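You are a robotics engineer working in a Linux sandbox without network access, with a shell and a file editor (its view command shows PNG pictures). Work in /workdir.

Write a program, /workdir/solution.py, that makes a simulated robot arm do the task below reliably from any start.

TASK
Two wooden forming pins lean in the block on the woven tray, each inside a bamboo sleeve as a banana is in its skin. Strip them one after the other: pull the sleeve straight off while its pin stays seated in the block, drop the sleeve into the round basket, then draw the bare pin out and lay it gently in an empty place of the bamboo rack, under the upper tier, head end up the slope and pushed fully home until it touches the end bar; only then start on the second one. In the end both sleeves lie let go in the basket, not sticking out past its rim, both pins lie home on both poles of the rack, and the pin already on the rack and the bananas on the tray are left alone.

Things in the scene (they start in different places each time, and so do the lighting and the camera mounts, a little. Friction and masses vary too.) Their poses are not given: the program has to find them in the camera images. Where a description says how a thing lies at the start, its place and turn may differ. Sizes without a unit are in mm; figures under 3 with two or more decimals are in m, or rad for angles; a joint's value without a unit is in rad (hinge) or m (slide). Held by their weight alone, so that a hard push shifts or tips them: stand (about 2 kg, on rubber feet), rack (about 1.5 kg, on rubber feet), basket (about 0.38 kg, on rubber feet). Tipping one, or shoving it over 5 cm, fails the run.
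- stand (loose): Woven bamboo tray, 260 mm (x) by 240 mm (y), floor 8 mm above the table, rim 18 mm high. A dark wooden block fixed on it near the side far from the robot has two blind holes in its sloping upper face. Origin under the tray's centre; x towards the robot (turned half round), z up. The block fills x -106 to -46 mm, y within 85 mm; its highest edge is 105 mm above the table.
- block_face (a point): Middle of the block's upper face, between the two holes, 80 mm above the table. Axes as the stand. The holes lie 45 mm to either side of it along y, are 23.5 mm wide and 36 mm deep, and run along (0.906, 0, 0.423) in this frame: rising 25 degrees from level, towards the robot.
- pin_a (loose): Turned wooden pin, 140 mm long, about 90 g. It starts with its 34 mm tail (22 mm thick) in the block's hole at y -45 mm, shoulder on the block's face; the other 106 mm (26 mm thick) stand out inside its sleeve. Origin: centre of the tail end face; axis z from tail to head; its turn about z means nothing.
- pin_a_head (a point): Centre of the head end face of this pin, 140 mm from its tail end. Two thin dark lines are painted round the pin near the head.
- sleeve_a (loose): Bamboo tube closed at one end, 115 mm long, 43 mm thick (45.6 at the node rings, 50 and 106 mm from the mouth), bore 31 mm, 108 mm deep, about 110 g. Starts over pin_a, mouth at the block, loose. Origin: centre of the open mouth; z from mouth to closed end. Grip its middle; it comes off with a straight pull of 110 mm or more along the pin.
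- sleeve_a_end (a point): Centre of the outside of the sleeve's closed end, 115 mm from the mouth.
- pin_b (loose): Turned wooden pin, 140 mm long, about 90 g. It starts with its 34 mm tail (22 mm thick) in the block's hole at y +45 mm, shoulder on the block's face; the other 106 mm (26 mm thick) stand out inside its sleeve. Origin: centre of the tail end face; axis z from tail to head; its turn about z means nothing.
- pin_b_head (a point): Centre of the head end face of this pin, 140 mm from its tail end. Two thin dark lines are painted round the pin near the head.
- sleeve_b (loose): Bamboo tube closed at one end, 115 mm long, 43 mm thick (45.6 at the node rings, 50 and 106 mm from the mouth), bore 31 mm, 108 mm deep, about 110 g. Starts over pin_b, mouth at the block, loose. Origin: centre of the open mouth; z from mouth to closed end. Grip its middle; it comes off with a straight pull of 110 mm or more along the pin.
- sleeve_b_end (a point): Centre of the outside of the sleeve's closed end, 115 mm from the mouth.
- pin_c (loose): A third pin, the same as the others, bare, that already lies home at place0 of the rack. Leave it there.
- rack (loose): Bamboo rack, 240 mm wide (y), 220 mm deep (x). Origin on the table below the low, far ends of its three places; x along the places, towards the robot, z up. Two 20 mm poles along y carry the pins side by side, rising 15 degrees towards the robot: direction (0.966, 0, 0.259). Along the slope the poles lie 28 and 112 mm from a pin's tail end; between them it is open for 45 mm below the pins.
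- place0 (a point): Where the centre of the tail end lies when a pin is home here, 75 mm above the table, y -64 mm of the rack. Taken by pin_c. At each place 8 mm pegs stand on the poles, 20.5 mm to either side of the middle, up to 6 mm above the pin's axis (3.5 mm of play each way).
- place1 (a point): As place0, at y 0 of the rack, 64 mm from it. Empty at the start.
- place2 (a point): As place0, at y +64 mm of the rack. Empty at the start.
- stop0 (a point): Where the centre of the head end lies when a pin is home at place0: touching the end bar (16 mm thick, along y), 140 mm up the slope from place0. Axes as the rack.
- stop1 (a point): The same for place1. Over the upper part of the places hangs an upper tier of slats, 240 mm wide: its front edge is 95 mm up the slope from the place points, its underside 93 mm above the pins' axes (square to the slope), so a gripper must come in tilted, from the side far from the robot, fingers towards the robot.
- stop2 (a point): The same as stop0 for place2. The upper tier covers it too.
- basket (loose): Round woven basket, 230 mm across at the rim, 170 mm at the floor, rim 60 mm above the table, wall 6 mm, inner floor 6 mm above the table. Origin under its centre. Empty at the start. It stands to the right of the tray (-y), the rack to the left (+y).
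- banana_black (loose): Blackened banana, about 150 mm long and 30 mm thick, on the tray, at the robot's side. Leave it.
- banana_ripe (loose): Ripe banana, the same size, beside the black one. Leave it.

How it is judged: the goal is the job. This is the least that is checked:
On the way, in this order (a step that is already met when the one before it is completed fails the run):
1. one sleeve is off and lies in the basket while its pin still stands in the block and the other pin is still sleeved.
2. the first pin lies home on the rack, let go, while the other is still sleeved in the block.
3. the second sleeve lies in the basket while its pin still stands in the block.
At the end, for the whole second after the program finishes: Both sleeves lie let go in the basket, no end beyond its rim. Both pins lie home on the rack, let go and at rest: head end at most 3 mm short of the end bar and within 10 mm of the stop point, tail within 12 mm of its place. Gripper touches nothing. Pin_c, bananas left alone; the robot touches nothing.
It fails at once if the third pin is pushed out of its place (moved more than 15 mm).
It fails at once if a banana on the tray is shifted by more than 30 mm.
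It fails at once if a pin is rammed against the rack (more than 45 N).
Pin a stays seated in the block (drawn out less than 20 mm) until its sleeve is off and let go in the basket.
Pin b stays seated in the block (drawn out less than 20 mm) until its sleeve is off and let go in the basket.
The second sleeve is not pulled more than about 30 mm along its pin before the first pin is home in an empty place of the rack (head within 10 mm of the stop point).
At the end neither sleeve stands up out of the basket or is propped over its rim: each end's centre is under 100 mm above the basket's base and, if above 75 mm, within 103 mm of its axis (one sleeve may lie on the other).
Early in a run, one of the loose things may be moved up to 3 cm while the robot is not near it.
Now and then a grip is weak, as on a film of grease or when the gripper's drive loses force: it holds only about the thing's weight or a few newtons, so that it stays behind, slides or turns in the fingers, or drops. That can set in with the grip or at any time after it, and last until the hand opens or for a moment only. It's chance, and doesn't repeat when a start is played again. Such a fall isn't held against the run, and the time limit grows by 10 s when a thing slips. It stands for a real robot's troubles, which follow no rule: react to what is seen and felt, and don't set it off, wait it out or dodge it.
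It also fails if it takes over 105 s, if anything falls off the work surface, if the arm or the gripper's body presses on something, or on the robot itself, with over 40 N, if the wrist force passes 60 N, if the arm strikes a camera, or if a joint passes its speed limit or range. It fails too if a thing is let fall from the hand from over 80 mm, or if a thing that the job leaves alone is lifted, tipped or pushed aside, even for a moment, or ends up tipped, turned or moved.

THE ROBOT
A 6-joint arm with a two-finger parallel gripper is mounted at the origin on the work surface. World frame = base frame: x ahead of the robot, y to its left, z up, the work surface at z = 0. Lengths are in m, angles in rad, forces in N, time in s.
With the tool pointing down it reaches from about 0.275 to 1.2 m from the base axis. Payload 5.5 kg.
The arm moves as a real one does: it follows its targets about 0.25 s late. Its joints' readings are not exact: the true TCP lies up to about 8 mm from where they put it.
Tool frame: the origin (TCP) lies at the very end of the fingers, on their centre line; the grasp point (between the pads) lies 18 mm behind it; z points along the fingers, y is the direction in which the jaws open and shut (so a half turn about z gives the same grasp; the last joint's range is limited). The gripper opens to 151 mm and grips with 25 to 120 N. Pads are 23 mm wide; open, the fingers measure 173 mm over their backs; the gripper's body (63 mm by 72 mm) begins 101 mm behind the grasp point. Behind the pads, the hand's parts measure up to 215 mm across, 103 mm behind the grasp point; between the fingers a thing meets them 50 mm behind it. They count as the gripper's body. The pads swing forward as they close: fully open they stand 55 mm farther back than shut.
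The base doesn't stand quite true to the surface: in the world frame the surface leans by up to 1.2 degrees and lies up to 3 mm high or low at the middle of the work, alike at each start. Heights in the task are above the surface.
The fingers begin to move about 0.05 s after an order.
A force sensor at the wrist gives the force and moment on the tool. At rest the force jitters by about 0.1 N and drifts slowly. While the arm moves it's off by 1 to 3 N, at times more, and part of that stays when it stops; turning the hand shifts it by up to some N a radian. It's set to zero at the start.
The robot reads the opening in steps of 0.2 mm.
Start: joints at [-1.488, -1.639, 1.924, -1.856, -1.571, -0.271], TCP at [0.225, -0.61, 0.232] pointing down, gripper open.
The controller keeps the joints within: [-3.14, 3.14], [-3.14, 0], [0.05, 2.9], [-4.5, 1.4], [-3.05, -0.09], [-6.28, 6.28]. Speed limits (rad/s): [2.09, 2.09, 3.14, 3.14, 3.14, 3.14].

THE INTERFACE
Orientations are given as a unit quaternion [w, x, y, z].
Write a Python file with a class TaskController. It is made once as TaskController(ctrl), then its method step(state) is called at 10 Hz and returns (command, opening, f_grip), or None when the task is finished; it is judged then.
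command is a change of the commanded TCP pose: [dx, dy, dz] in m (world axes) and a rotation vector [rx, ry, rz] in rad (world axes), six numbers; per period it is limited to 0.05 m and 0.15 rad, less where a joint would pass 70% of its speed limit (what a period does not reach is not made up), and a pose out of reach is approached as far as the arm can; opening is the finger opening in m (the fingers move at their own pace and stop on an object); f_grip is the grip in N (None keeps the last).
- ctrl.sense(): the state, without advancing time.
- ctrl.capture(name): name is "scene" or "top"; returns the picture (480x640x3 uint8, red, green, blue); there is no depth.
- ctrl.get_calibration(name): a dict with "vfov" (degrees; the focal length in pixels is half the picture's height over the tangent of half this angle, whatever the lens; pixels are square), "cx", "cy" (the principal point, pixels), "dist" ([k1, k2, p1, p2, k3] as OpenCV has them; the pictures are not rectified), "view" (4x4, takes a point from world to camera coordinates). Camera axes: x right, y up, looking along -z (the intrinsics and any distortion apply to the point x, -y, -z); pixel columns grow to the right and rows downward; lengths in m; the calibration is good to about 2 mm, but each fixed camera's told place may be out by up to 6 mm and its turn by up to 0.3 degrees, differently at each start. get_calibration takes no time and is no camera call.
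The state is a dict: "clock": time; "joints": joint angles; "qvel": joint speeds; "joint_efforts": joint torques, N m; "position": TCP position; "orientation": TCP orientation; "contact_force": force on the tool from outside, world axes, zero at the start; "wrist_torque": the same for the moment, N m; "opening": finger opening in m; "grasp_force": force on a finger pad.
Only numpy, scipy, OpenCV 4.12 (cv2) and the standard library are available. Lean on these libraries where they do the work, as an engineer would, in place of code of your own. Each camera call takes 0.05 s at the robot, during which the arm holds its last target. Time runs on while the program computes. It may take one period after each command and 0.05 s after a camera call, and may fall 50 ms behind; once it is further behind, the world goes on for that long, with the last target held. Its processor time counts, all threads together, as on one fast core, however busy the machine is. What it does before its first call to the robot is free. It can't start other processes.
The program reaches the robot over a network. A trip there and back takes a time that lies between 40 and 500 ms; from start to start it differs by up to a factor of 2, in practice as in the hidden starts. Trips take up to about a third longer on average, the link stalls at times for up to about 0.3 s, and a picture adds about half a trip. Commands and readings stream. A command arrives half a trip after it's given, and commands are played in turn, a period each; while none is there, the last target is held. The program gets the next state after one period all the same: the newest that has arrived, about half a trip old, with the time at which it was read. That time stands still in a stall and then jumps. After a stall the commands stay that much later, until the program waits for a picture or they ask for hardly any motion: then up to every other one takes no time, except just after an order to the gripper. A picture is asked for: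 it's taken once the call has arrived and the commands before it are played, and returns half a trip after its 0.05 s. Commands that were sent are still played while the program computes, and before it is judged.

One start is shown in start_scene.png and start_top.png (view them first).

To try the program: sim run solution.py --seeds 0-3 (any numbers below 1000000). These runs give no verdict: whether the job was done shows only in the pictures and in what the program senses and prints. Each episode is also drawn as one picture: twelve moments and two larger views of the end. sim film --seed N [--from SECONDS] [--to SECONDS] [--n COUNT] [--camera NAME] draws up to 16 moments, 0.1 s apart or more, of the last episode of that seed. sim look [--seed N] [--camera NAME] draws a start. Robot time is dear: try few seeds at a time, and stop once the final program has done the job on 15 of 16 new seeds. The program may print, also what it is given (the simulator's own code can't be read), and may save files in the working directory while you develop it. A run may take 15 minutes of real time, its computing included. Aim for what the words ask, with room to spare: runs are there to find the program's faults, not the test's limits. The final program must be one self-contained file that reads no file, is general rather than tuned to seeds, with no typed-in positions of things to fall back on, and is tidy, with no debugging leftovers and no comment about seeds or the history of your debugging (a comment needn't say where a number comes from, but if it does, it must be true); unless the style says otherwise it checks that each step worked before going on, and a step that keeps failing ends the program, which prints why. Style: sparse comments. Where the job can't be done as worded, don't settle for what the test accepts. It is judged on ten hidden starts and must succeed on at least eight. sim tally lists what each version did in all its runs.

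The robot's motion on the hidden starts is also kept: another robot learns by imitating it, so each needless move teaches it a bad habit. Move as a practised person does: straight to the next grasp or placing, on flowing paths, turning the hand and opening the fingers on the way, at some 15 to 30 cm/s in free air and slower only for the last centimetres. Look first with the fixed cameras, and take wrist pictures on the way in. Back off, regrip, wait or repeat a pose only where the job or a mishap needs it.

View /workdir/start_scene.png

View /workdir/start_top.png

```bash
cd /workdir; ls -la; sim --help; sim run --help; sim look --help; sim film --help; nproc; python3 -c "import numpy,scipy,cv2;print(numpy.__version__,scipy.__version__,cv2.__version__)"; pip list 2>/dev/null
```

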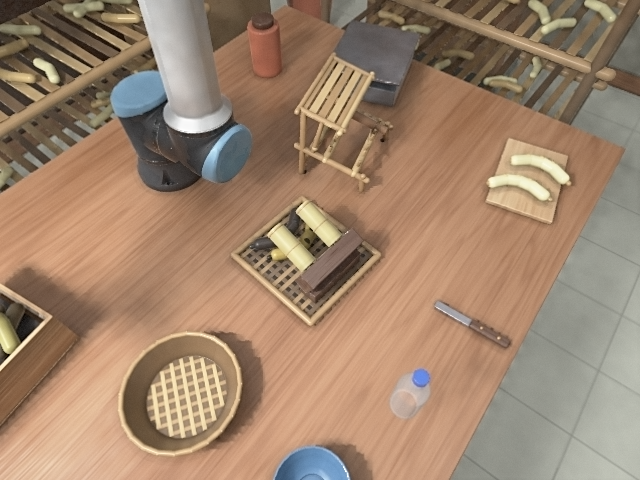

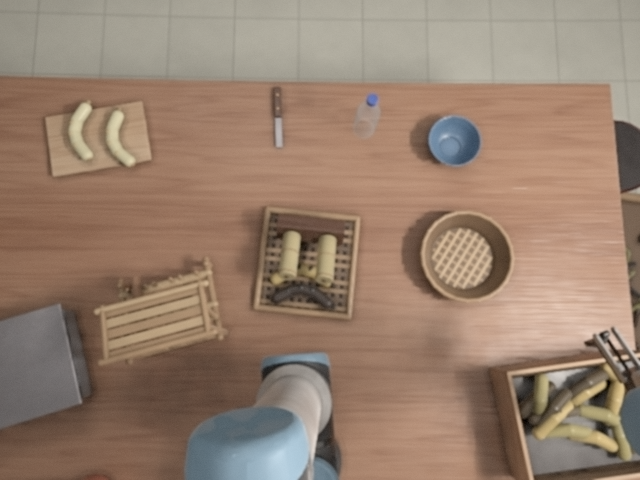

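```text
total 816
drwxr-xr-x  3 agent agent   4096 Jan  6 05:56 .
drwxr-xr-x 23 root  root    4096 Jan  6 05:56 ..
drwxr-xr-x  2 agent agent   4096 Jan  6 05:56 pics
-rw-r--r--  1 agent agent 456342 Jan  1  1970 start_scene.png
-rw-r--r--  1 agent agent 361736 Jan  1  1970 start_top.png
usage: sim [-h] {run,look,film,tally} ...

positional arguments:
  {run,look,film,tally}

options:
  -h, --help            show this help message and exit
usage: sim run [-h] [--seeds SEEDS] [--film] program

positional arguments:
  program

options:
  -h, --help     show this help message and exit
  --seeds SEEDS
  --film
usage: sim look [-h] [--seed SEED] [--camera CAMERA]

options:
  -h, --help       show this help message and exit
  --seed SEED
  --camera CAMERA
usage: sim film [-h] [--seed SEED] [--from START] [--to STOP] [--n N]
                [--camera CAMERA]

options:
  -h, --help       show this help message and exit
  --seed SEED
  --from START
  --to STOP
  --n N
  --camera CAMERA
4
2.3.5 1.16.1 4.12.0
```

```bash
cd /workdir; ls pics; mkdir -p d; cat > probe.py <<'E'
import numpy as np, cv2, pickle, time, os
class TaskController:
    def __init__(s, ctrl):
        s.c=ctrl
        d={}
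        d['s0']=ctrl.sense()
        for n in ('scene','top'):
            d[n]=[ctrl.capture(n) for _ in range(2)]; d[n+'_cal']=ctrl.get_calibration(n)
            print(n,d[n+'_cal'])
        print(ctrl.sense(), [a for a in dir(ctrl) if not a.startswith('_')])
        k=len([f for f in os.listdir('/workdir/d') if f.startswith('p')])
        pickle.dump(d,open('/workdir/d/p%02d.pkl'%k,'wb'))
    def step(s,st):
        return None
E
sim run probe.py --seeds 0-1; ls d pics; sim look --seed 2; sim tally
```

```text
seed 0: ran (2.09 s)
  peaks (forces smoothed over 0.04 s; joint_speed as a share of its limit): {'wrist_N': 0.04, 'joint_speed': 0.0}
  printed:
    scene {'vfov': 57.55920906342947, 'cx': 319.6472448295328, 'cy': 239.5290284833216, 'dist': array([0.01122544, 0.        , 0.        , 0.        , 0.        ]), 'view': array([[ 0.79510962,  0.60643252,  0.00634679, -0.40475965],
           [-0.52051126,  0.67701052,  0.5203122 ,  0.21704688],
           [ 0.31123739, -0.41700881,  0.85395254, -1.26015159],
           [ 0.        ,  0.        ,  0.        ,  1.        ]])}
    top {'vfov': 51.304118593797575, 'cx': 314.12731810495103, 'cy': 237.83078922634323, 'dist': array([0.03895828, 0.        , 0.        , 0.        , 0.        ]), 'view': array([[-0.00741271, -0.99989627,  0.01234935, -0.01368552],
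           [ 0.98264344, -0.00499454,  0.1854371 , -0.5325924 ],
           [-0.18535619,  0.0135096 ,  0.98257853, -1.20291825],
           [ 0.        ,  0.        ,  0.        ,  1.        ]])}
    {'clock': 0.75, 'joints': array([-1.4879997 , -1.63869704,  1.92419181, -1.85630077, -1.57080134,
           -0.2710007 ]), 'qvel': array([ 0.00040524, -0.00079411,  0.00067914, -0.00028308,  0.00108335,
            0.00081728]), 'joint_efforts': array([-4.77375162e-02, -4.13571449e+01, -4.68525755e+01, -4.56664223e+00,
           -4.67139140e-02, -3.56302143e-02]), 'position': array([ 0.22519823, -0.60976452,  0.23201458]), 'orientation': array([ 5.32483546e-06,  8.20506682e-01, -5.71636935e-01,  1.15060416e-06]), 'contact_force': array([0.16614213, 0.06698658, 0.33616389]), 'wrist_torque': array([-0.00283286,  0.00373669, -0.00270946]), 'grasp_force': 0.0, 'opening': 0.15075} ['IKError', 'capture', 'get_calibration', 'sense']
seed 1: ran (2.2 s)
  peaks (forces smoothed over 0.04 s; joint_speed as a share of its limit): {'wrist_N': 0.04, 'joint_speed': 0.0}
  printed:
    scene {'vfov': 57.55920906342947, 'cx': 319.6472448295328, 'cy': 239.5290284833216, 'dist': array([0.01122544, 0.        , 0.        , 0.        , 0.        ]), 'view': array([[ 0.8083907 ,  0.58851558,  0.012405  , -0.41866023],
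           [-0.49545605,  0.66888188,  0.55418439,  0.19753152],
           [ 0.31784867, -0.45414364,  0.83230149, -1.23985173],
           [ 0.        ,  0.        ,  0.        ,  1.        ]])}
    top {'vfov': 51.304118593797575, 'cx': 314.12731810495103, 'cy': 237.83078922634323, 'dist': array([0.03895828, 0.        , 0.        , 0.        , 0.        ]), 'view': array([[-0.01988439, -0.9997842 ,  0.00601421,  0.00849267],
           [ 0.98094236, -0.01834606,  0.19343091, -0.5286333 ],
           [-0.19327883,  0.00974585,  0.98109547, -1.22247024],
           [ 0.        ,  0.        ,  0.        ,  1.        ]])}
    {'clock': 0.8417, 'joints': array([-1.48800267, -1.63870072,  1.92420099, -1.8562996 , -1.57080392,
           -0.27099797]), 'qvel': array([-4.37678625e-04,  8.83804808e-05,  8.79076177e-06, -2.25406955e-03,
           -6.57596937e-04,  1.18507660e-03]), 'joint_efforts': array([-1.08526915e-01, -4.13849856e+01, -4.68820797e+01, -4.44811974e+00,
           -6.80302692e-02,  2.16436642e-02]), 'position': array([ 0.22519492, -0.60975949,  0.23201061]), 'orientation': array([ 3.57451369e-06,  8.20505054e-01, -5.71639272e-01, -1.97079346e-06]), 'contact_force': array([ 0.16770655, -0.05252692,  0.15673018]), 'wrist_torque': array([ 0.00353732,  0.00432792, -0.00471744]), 'grasp_force': 0.0, 'opening': 0.15075} ['IKError', 'capture', 'get_calibration', 'sense']
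2 run
d:
p00.pkl
p01.pkl

pics:
picture: /workdir/pics/look_1.png
version 1, probe.py: 2 runs, on seeds 0-1; peak wrist force 0 N, highest fall 0 mm, largest shift of a thing to be left alone 0 mm
The program as it stands hasn't run.
```

View /workdir/pics/look_1.png

```bash
cd /workdir; for s in 3 4 5 6; do sim look --seed $s; done; sim look --seed 2 --camera top; sim look --seed 2 --camera foo; sim tally; ls pics; file pics/*
```

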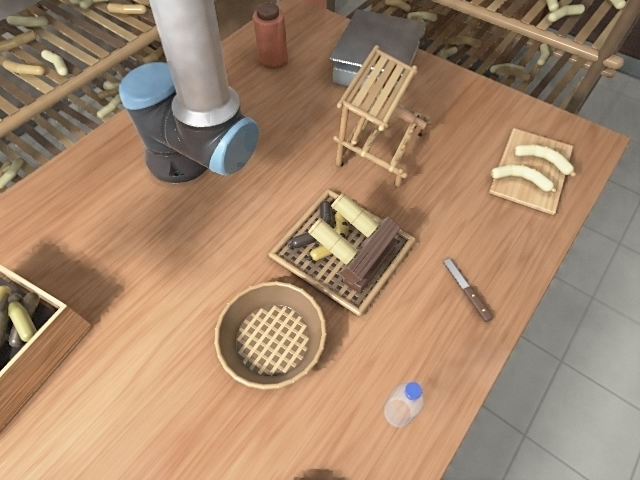

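```text
picture: /workdir/pics/look_2.png
picture: /workdir/pics/look_3.png
picture: /workdir/pics/look_4.png
picture: /workdir/pics/look_5.png
picture: /workdir/pics/look_6.png
version 1, probe.py: 2 runs, on seeds 0-1; peak wrist force 0 N, highest fall 0 mm, largest shift of a thing to be left alone 0 mm
The program as it stands hasn't run.
look_1.png
look_2.png
look_3.png
look_4.png
look_5.png
look_6.png
refused: cameras: scene, top
bash: file: command not found
```

```bash
cd /workdir; sim run probe.py --seeds 2-11 | grep -E "^seed"; cat > v.py <<'E'
import pickle,cv2,numpy as np,glob
D=[pickle.load(open(f,'rb')) for f in sorted(glob.glob('d/p*.pkl'))]
for n in ('scene','top'):
    ims=[d[n][0][:,:,::-1] for d in D]
    cv2.imwrite('m_%s.png'%n,np.vstack([np.hstack(ims[i*3:i*3+3]) for i in range(4)]))
for d in D:
    print(d['scene_cal']['vfov'],d['top_cal']['vfov'],np.linalg.inv(d['scene_cal']['view'])[:3,3],np.linalg.inv(d['top_cal']['view'])[:3,3], np.abs(d['top'][0].astype(int)-d['top'][1]).mean())
E
python3 v.py
```

View /workdir/m_scene.png

View /workdir/m_top.png

```text
seed 2: ran (2.18 s)
seed 3: ran (2.09 s)
seed 4: ran (2.07 s)
seed 5: ran (2.51 s)
seed 6: ran (2.63 s)
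seed 7: ran (2.47 s)
seed 8: ran (2.51 s)
seed 9: ran (2.07 s)
seed 10: ran (2.12 s)
seed 11: ran (2.13 s)
57.55920906342947 51.304118593797575 [ 0.82700993 -0.42697793  0.96574644] [ 3.00278644e-01 -9.32107551e-05  1.28089304e+00] 1.3505121527777777
57.55920906342947 51.304118593797575 [ 0.83039445 -0.44880796  0.92765504] [0.28245005 0.01070651 1.30156295] 1.4658040364583333
57.55920906342947 51.304118593797575 [ 0.84653646 -0.42097467  0.95174969] [0.29379743 0.02771957 1.3068635 ] 1.5968001302083332
57.55920906342947 51.304118593797575 [ 0.84331867 -0.4113234   0.95251025] [ 0.2834525  -0.00235864  1.30511018] 1.4376714409722222
57.55920906342947 51.304118593797575 [ 0.84573937 -0.43640068  0.95318045] [0.3068101  0.01093332 1.30815798] 1.3971245659722222
57.55920906342947 51.304118593797575 [ 0.83355819 -0.43933531  0.9518534 ] [0.29254132 0.02245243 1.2926512 ] 1.5107628038194445
57.55920906342947 51.304118593797575 [ 0.82878704 -0.43285721  0.95837772] [ 0.31966527 -0.00351532  1.29576266] 1.7047211371527777
57.55920906342947 51.304118593797575 [ 0.83497687 -0.42024654  0.93850874] [0.29274215 0.01006289 1.30642192] 1.3761360677083334
57.55920906342947 51.304118593797575 [ 0.8218616  -0.44458357  0.92681584] [2.79493014e-01 1.10570402e-03 1.28563516e+00] 1.3854503038194443
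57.55920906342947 51.304118593797575 [ 0.86092093 -0.42818653  0.92691697] [0.31446358 0.01912769 1.29784103] 1.7570876736111112
57.55920906342947 51.304118593797575 [ 0.83041246 -0.42224482  0.94986   ] [3.19092592e-01 1.10466782e-03 1.31251967e+00] 1.6000108506944444
57.55920906342947 51.304118593797575 [ 0.82197985 -0.41072336  0.9505227 ] [0.28924698 0.0026798  1.3123119 ] 1.3615082465277777
```

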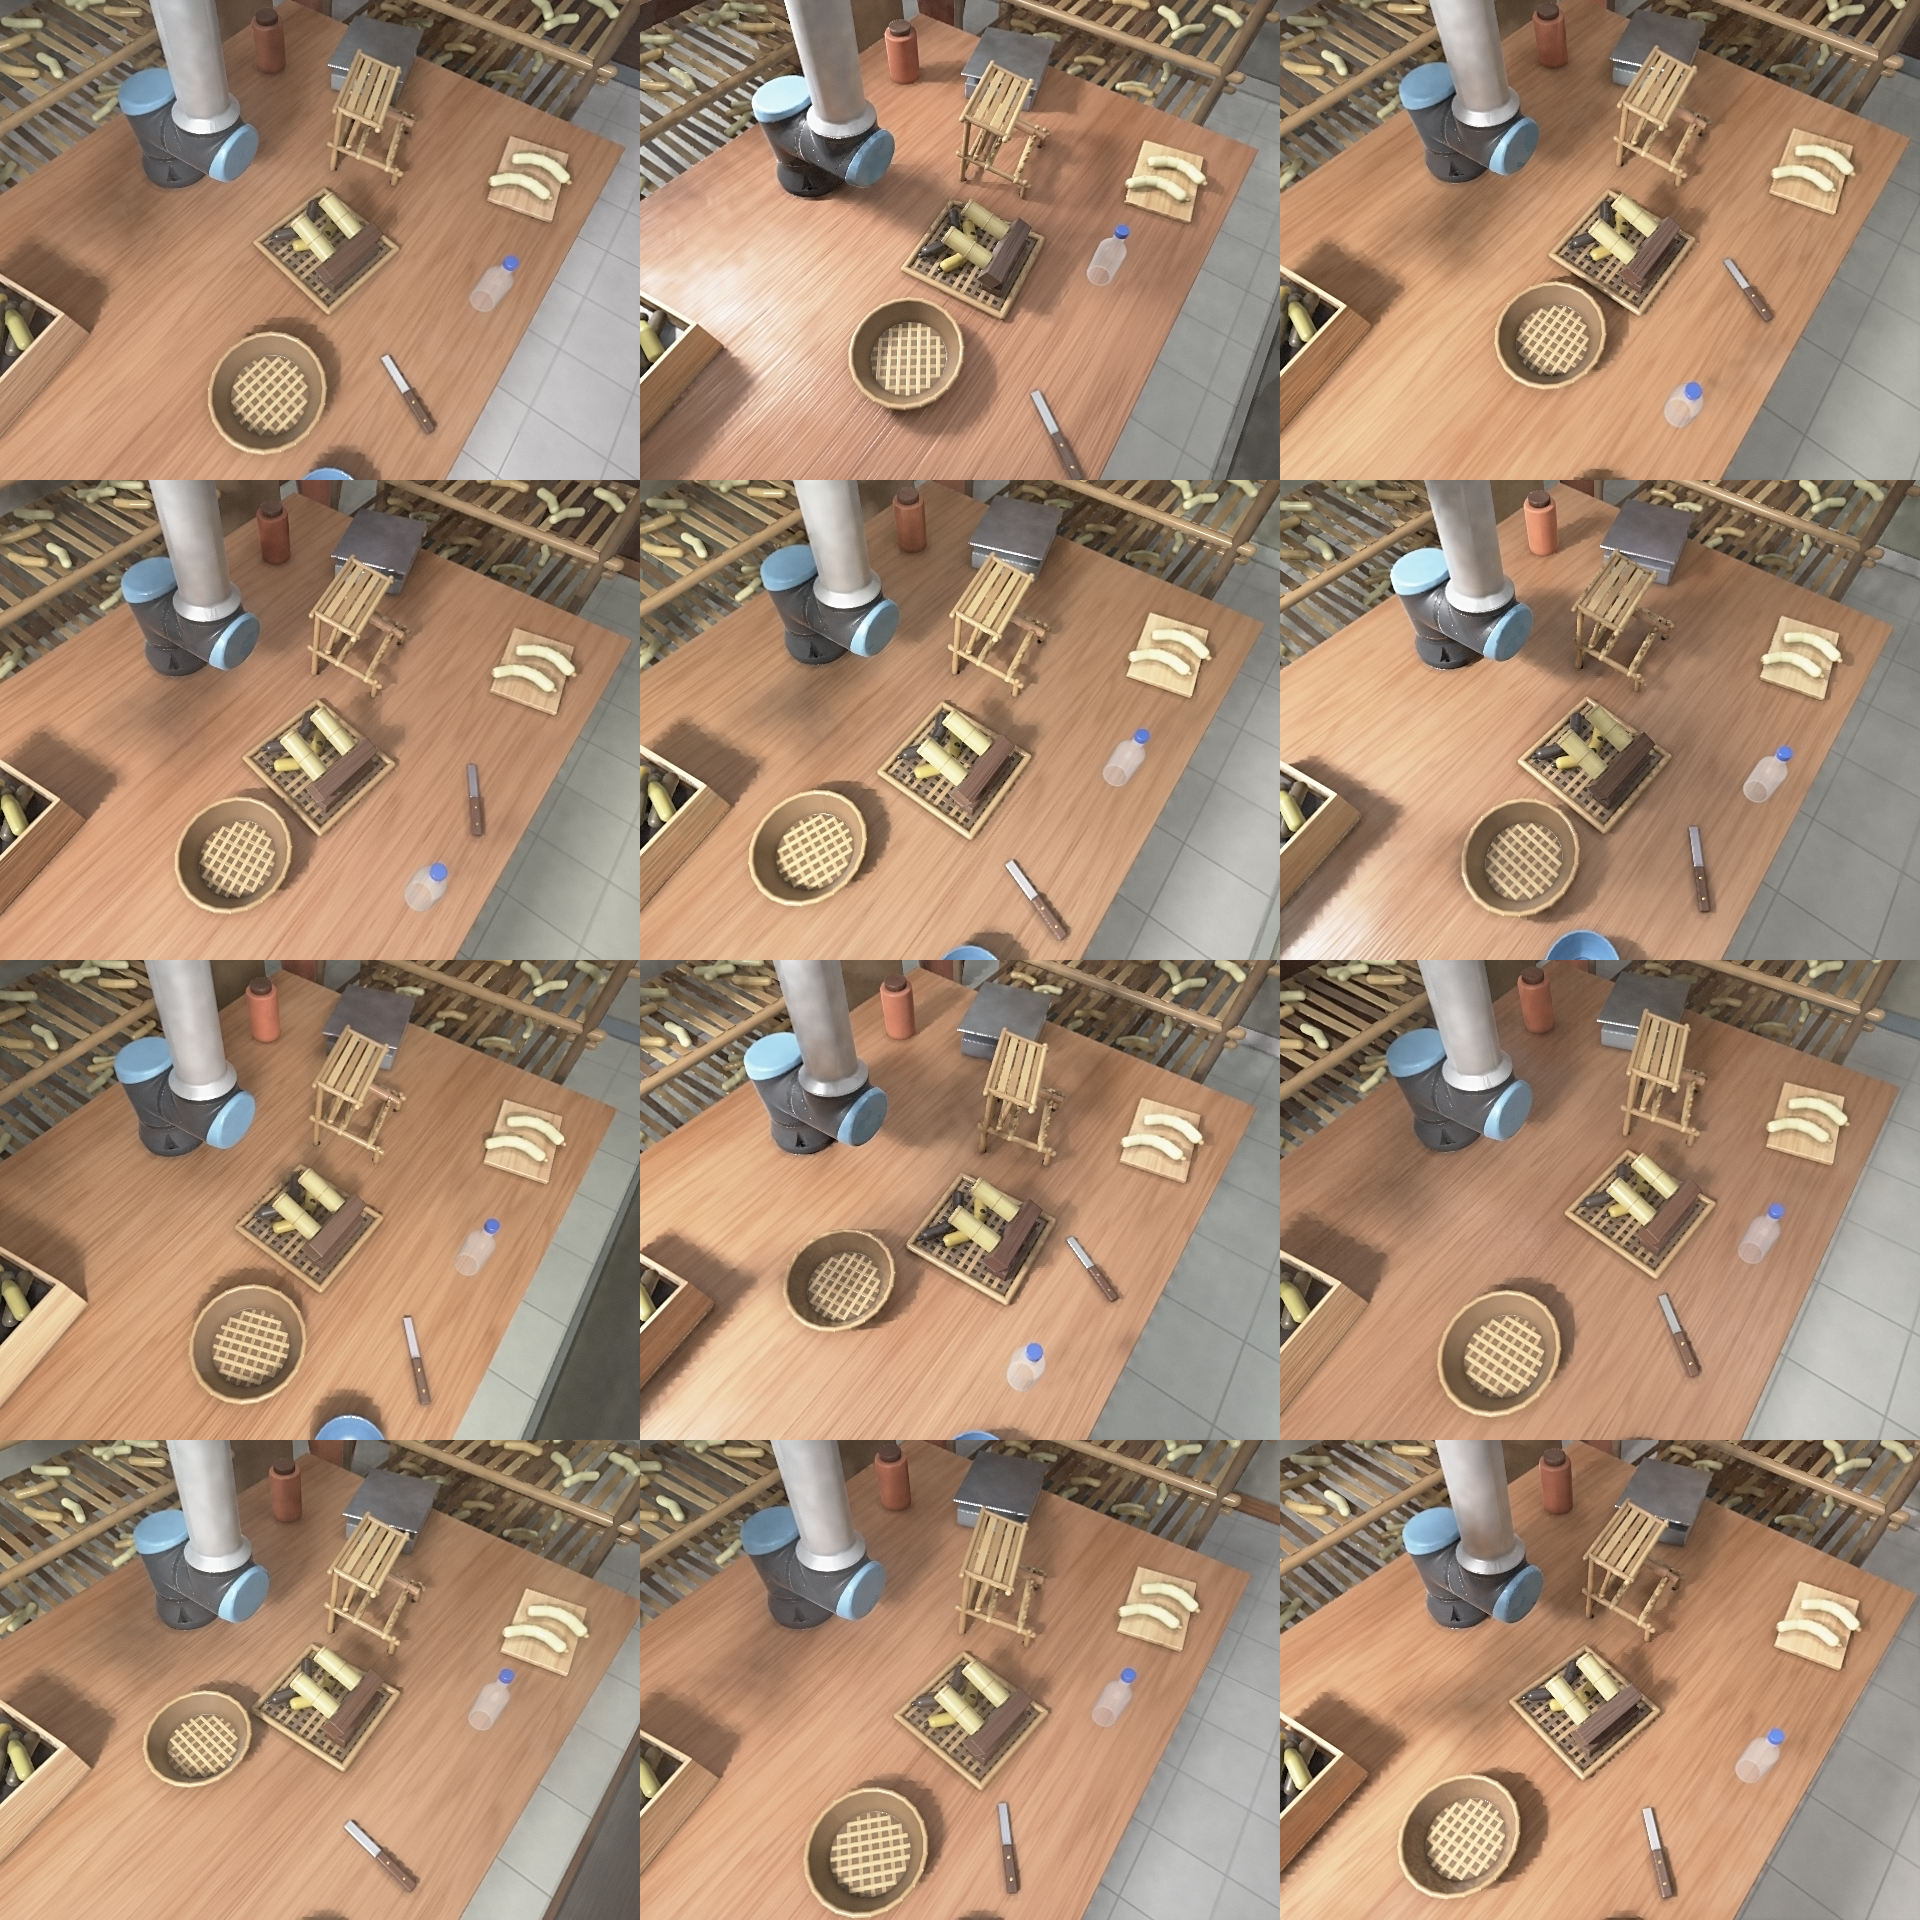

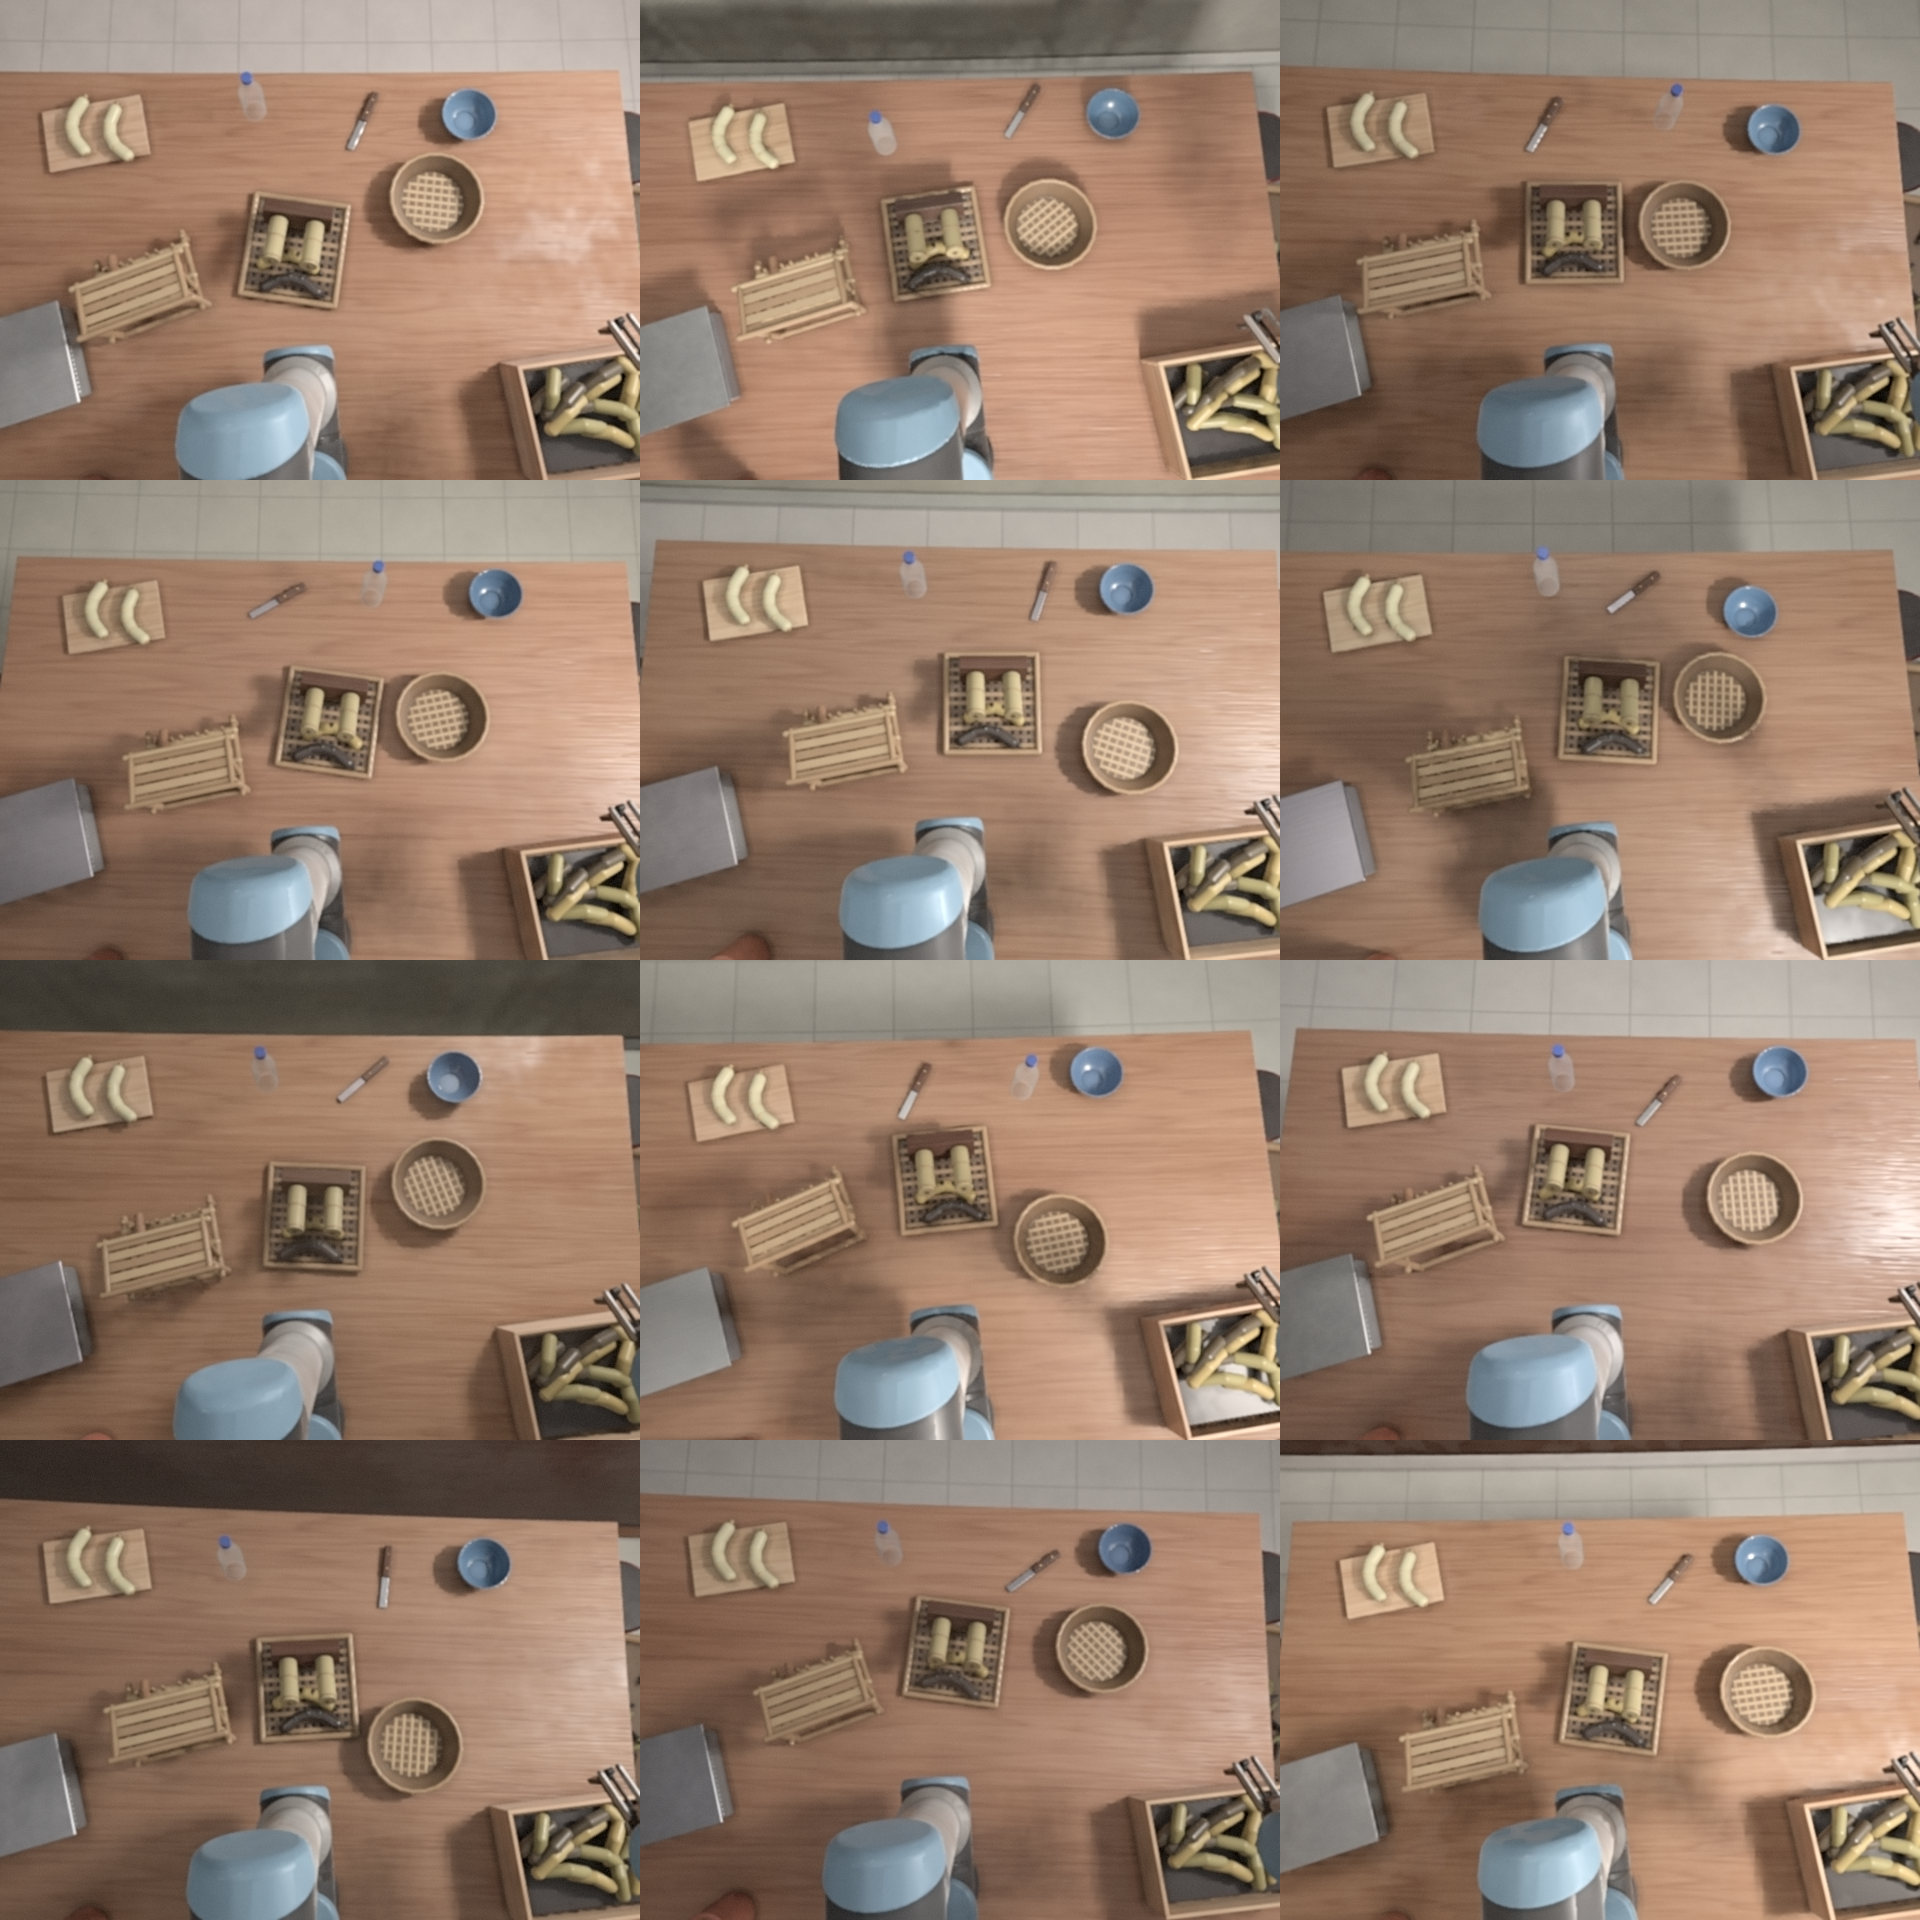

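```bash
cd /workdir; cat > v.py <<'E'
import pickle,cv2,numpy as np,glob
D=[pickle.load(open(f,'rb')) for f in sorted(glob.glob('d/p*.pkl'))]
def crop(d,n,x,y,w,h,k):
    im=np.mean(d[n],0).astype(np.uint8)[y:y+h,x:x+w,::-1]
    return cv2.resize(im,None,fx=k,fy=k,interpolation=cv2.INTER_CUBIC)
cv2.imwrite('a.png',np.hstack([crop(D[4],'scene',295,60,130,165,6),crop(D[7],'scene',320,55,130,165,6)]))
cv2.imwrite('b.png',np.vstack([np.hstack([crop(D[4],'top',130,200,150,125,5),crop(D[7],'top',80,200,150,125,5)]),np.hstack([crop(D[4],'top',280,160,150,125,5),crop(D[4],'scene',235,215,150,125,5)])]))
E
python3 v.py
```

View /workdir/a.png

View /workdir/b.png

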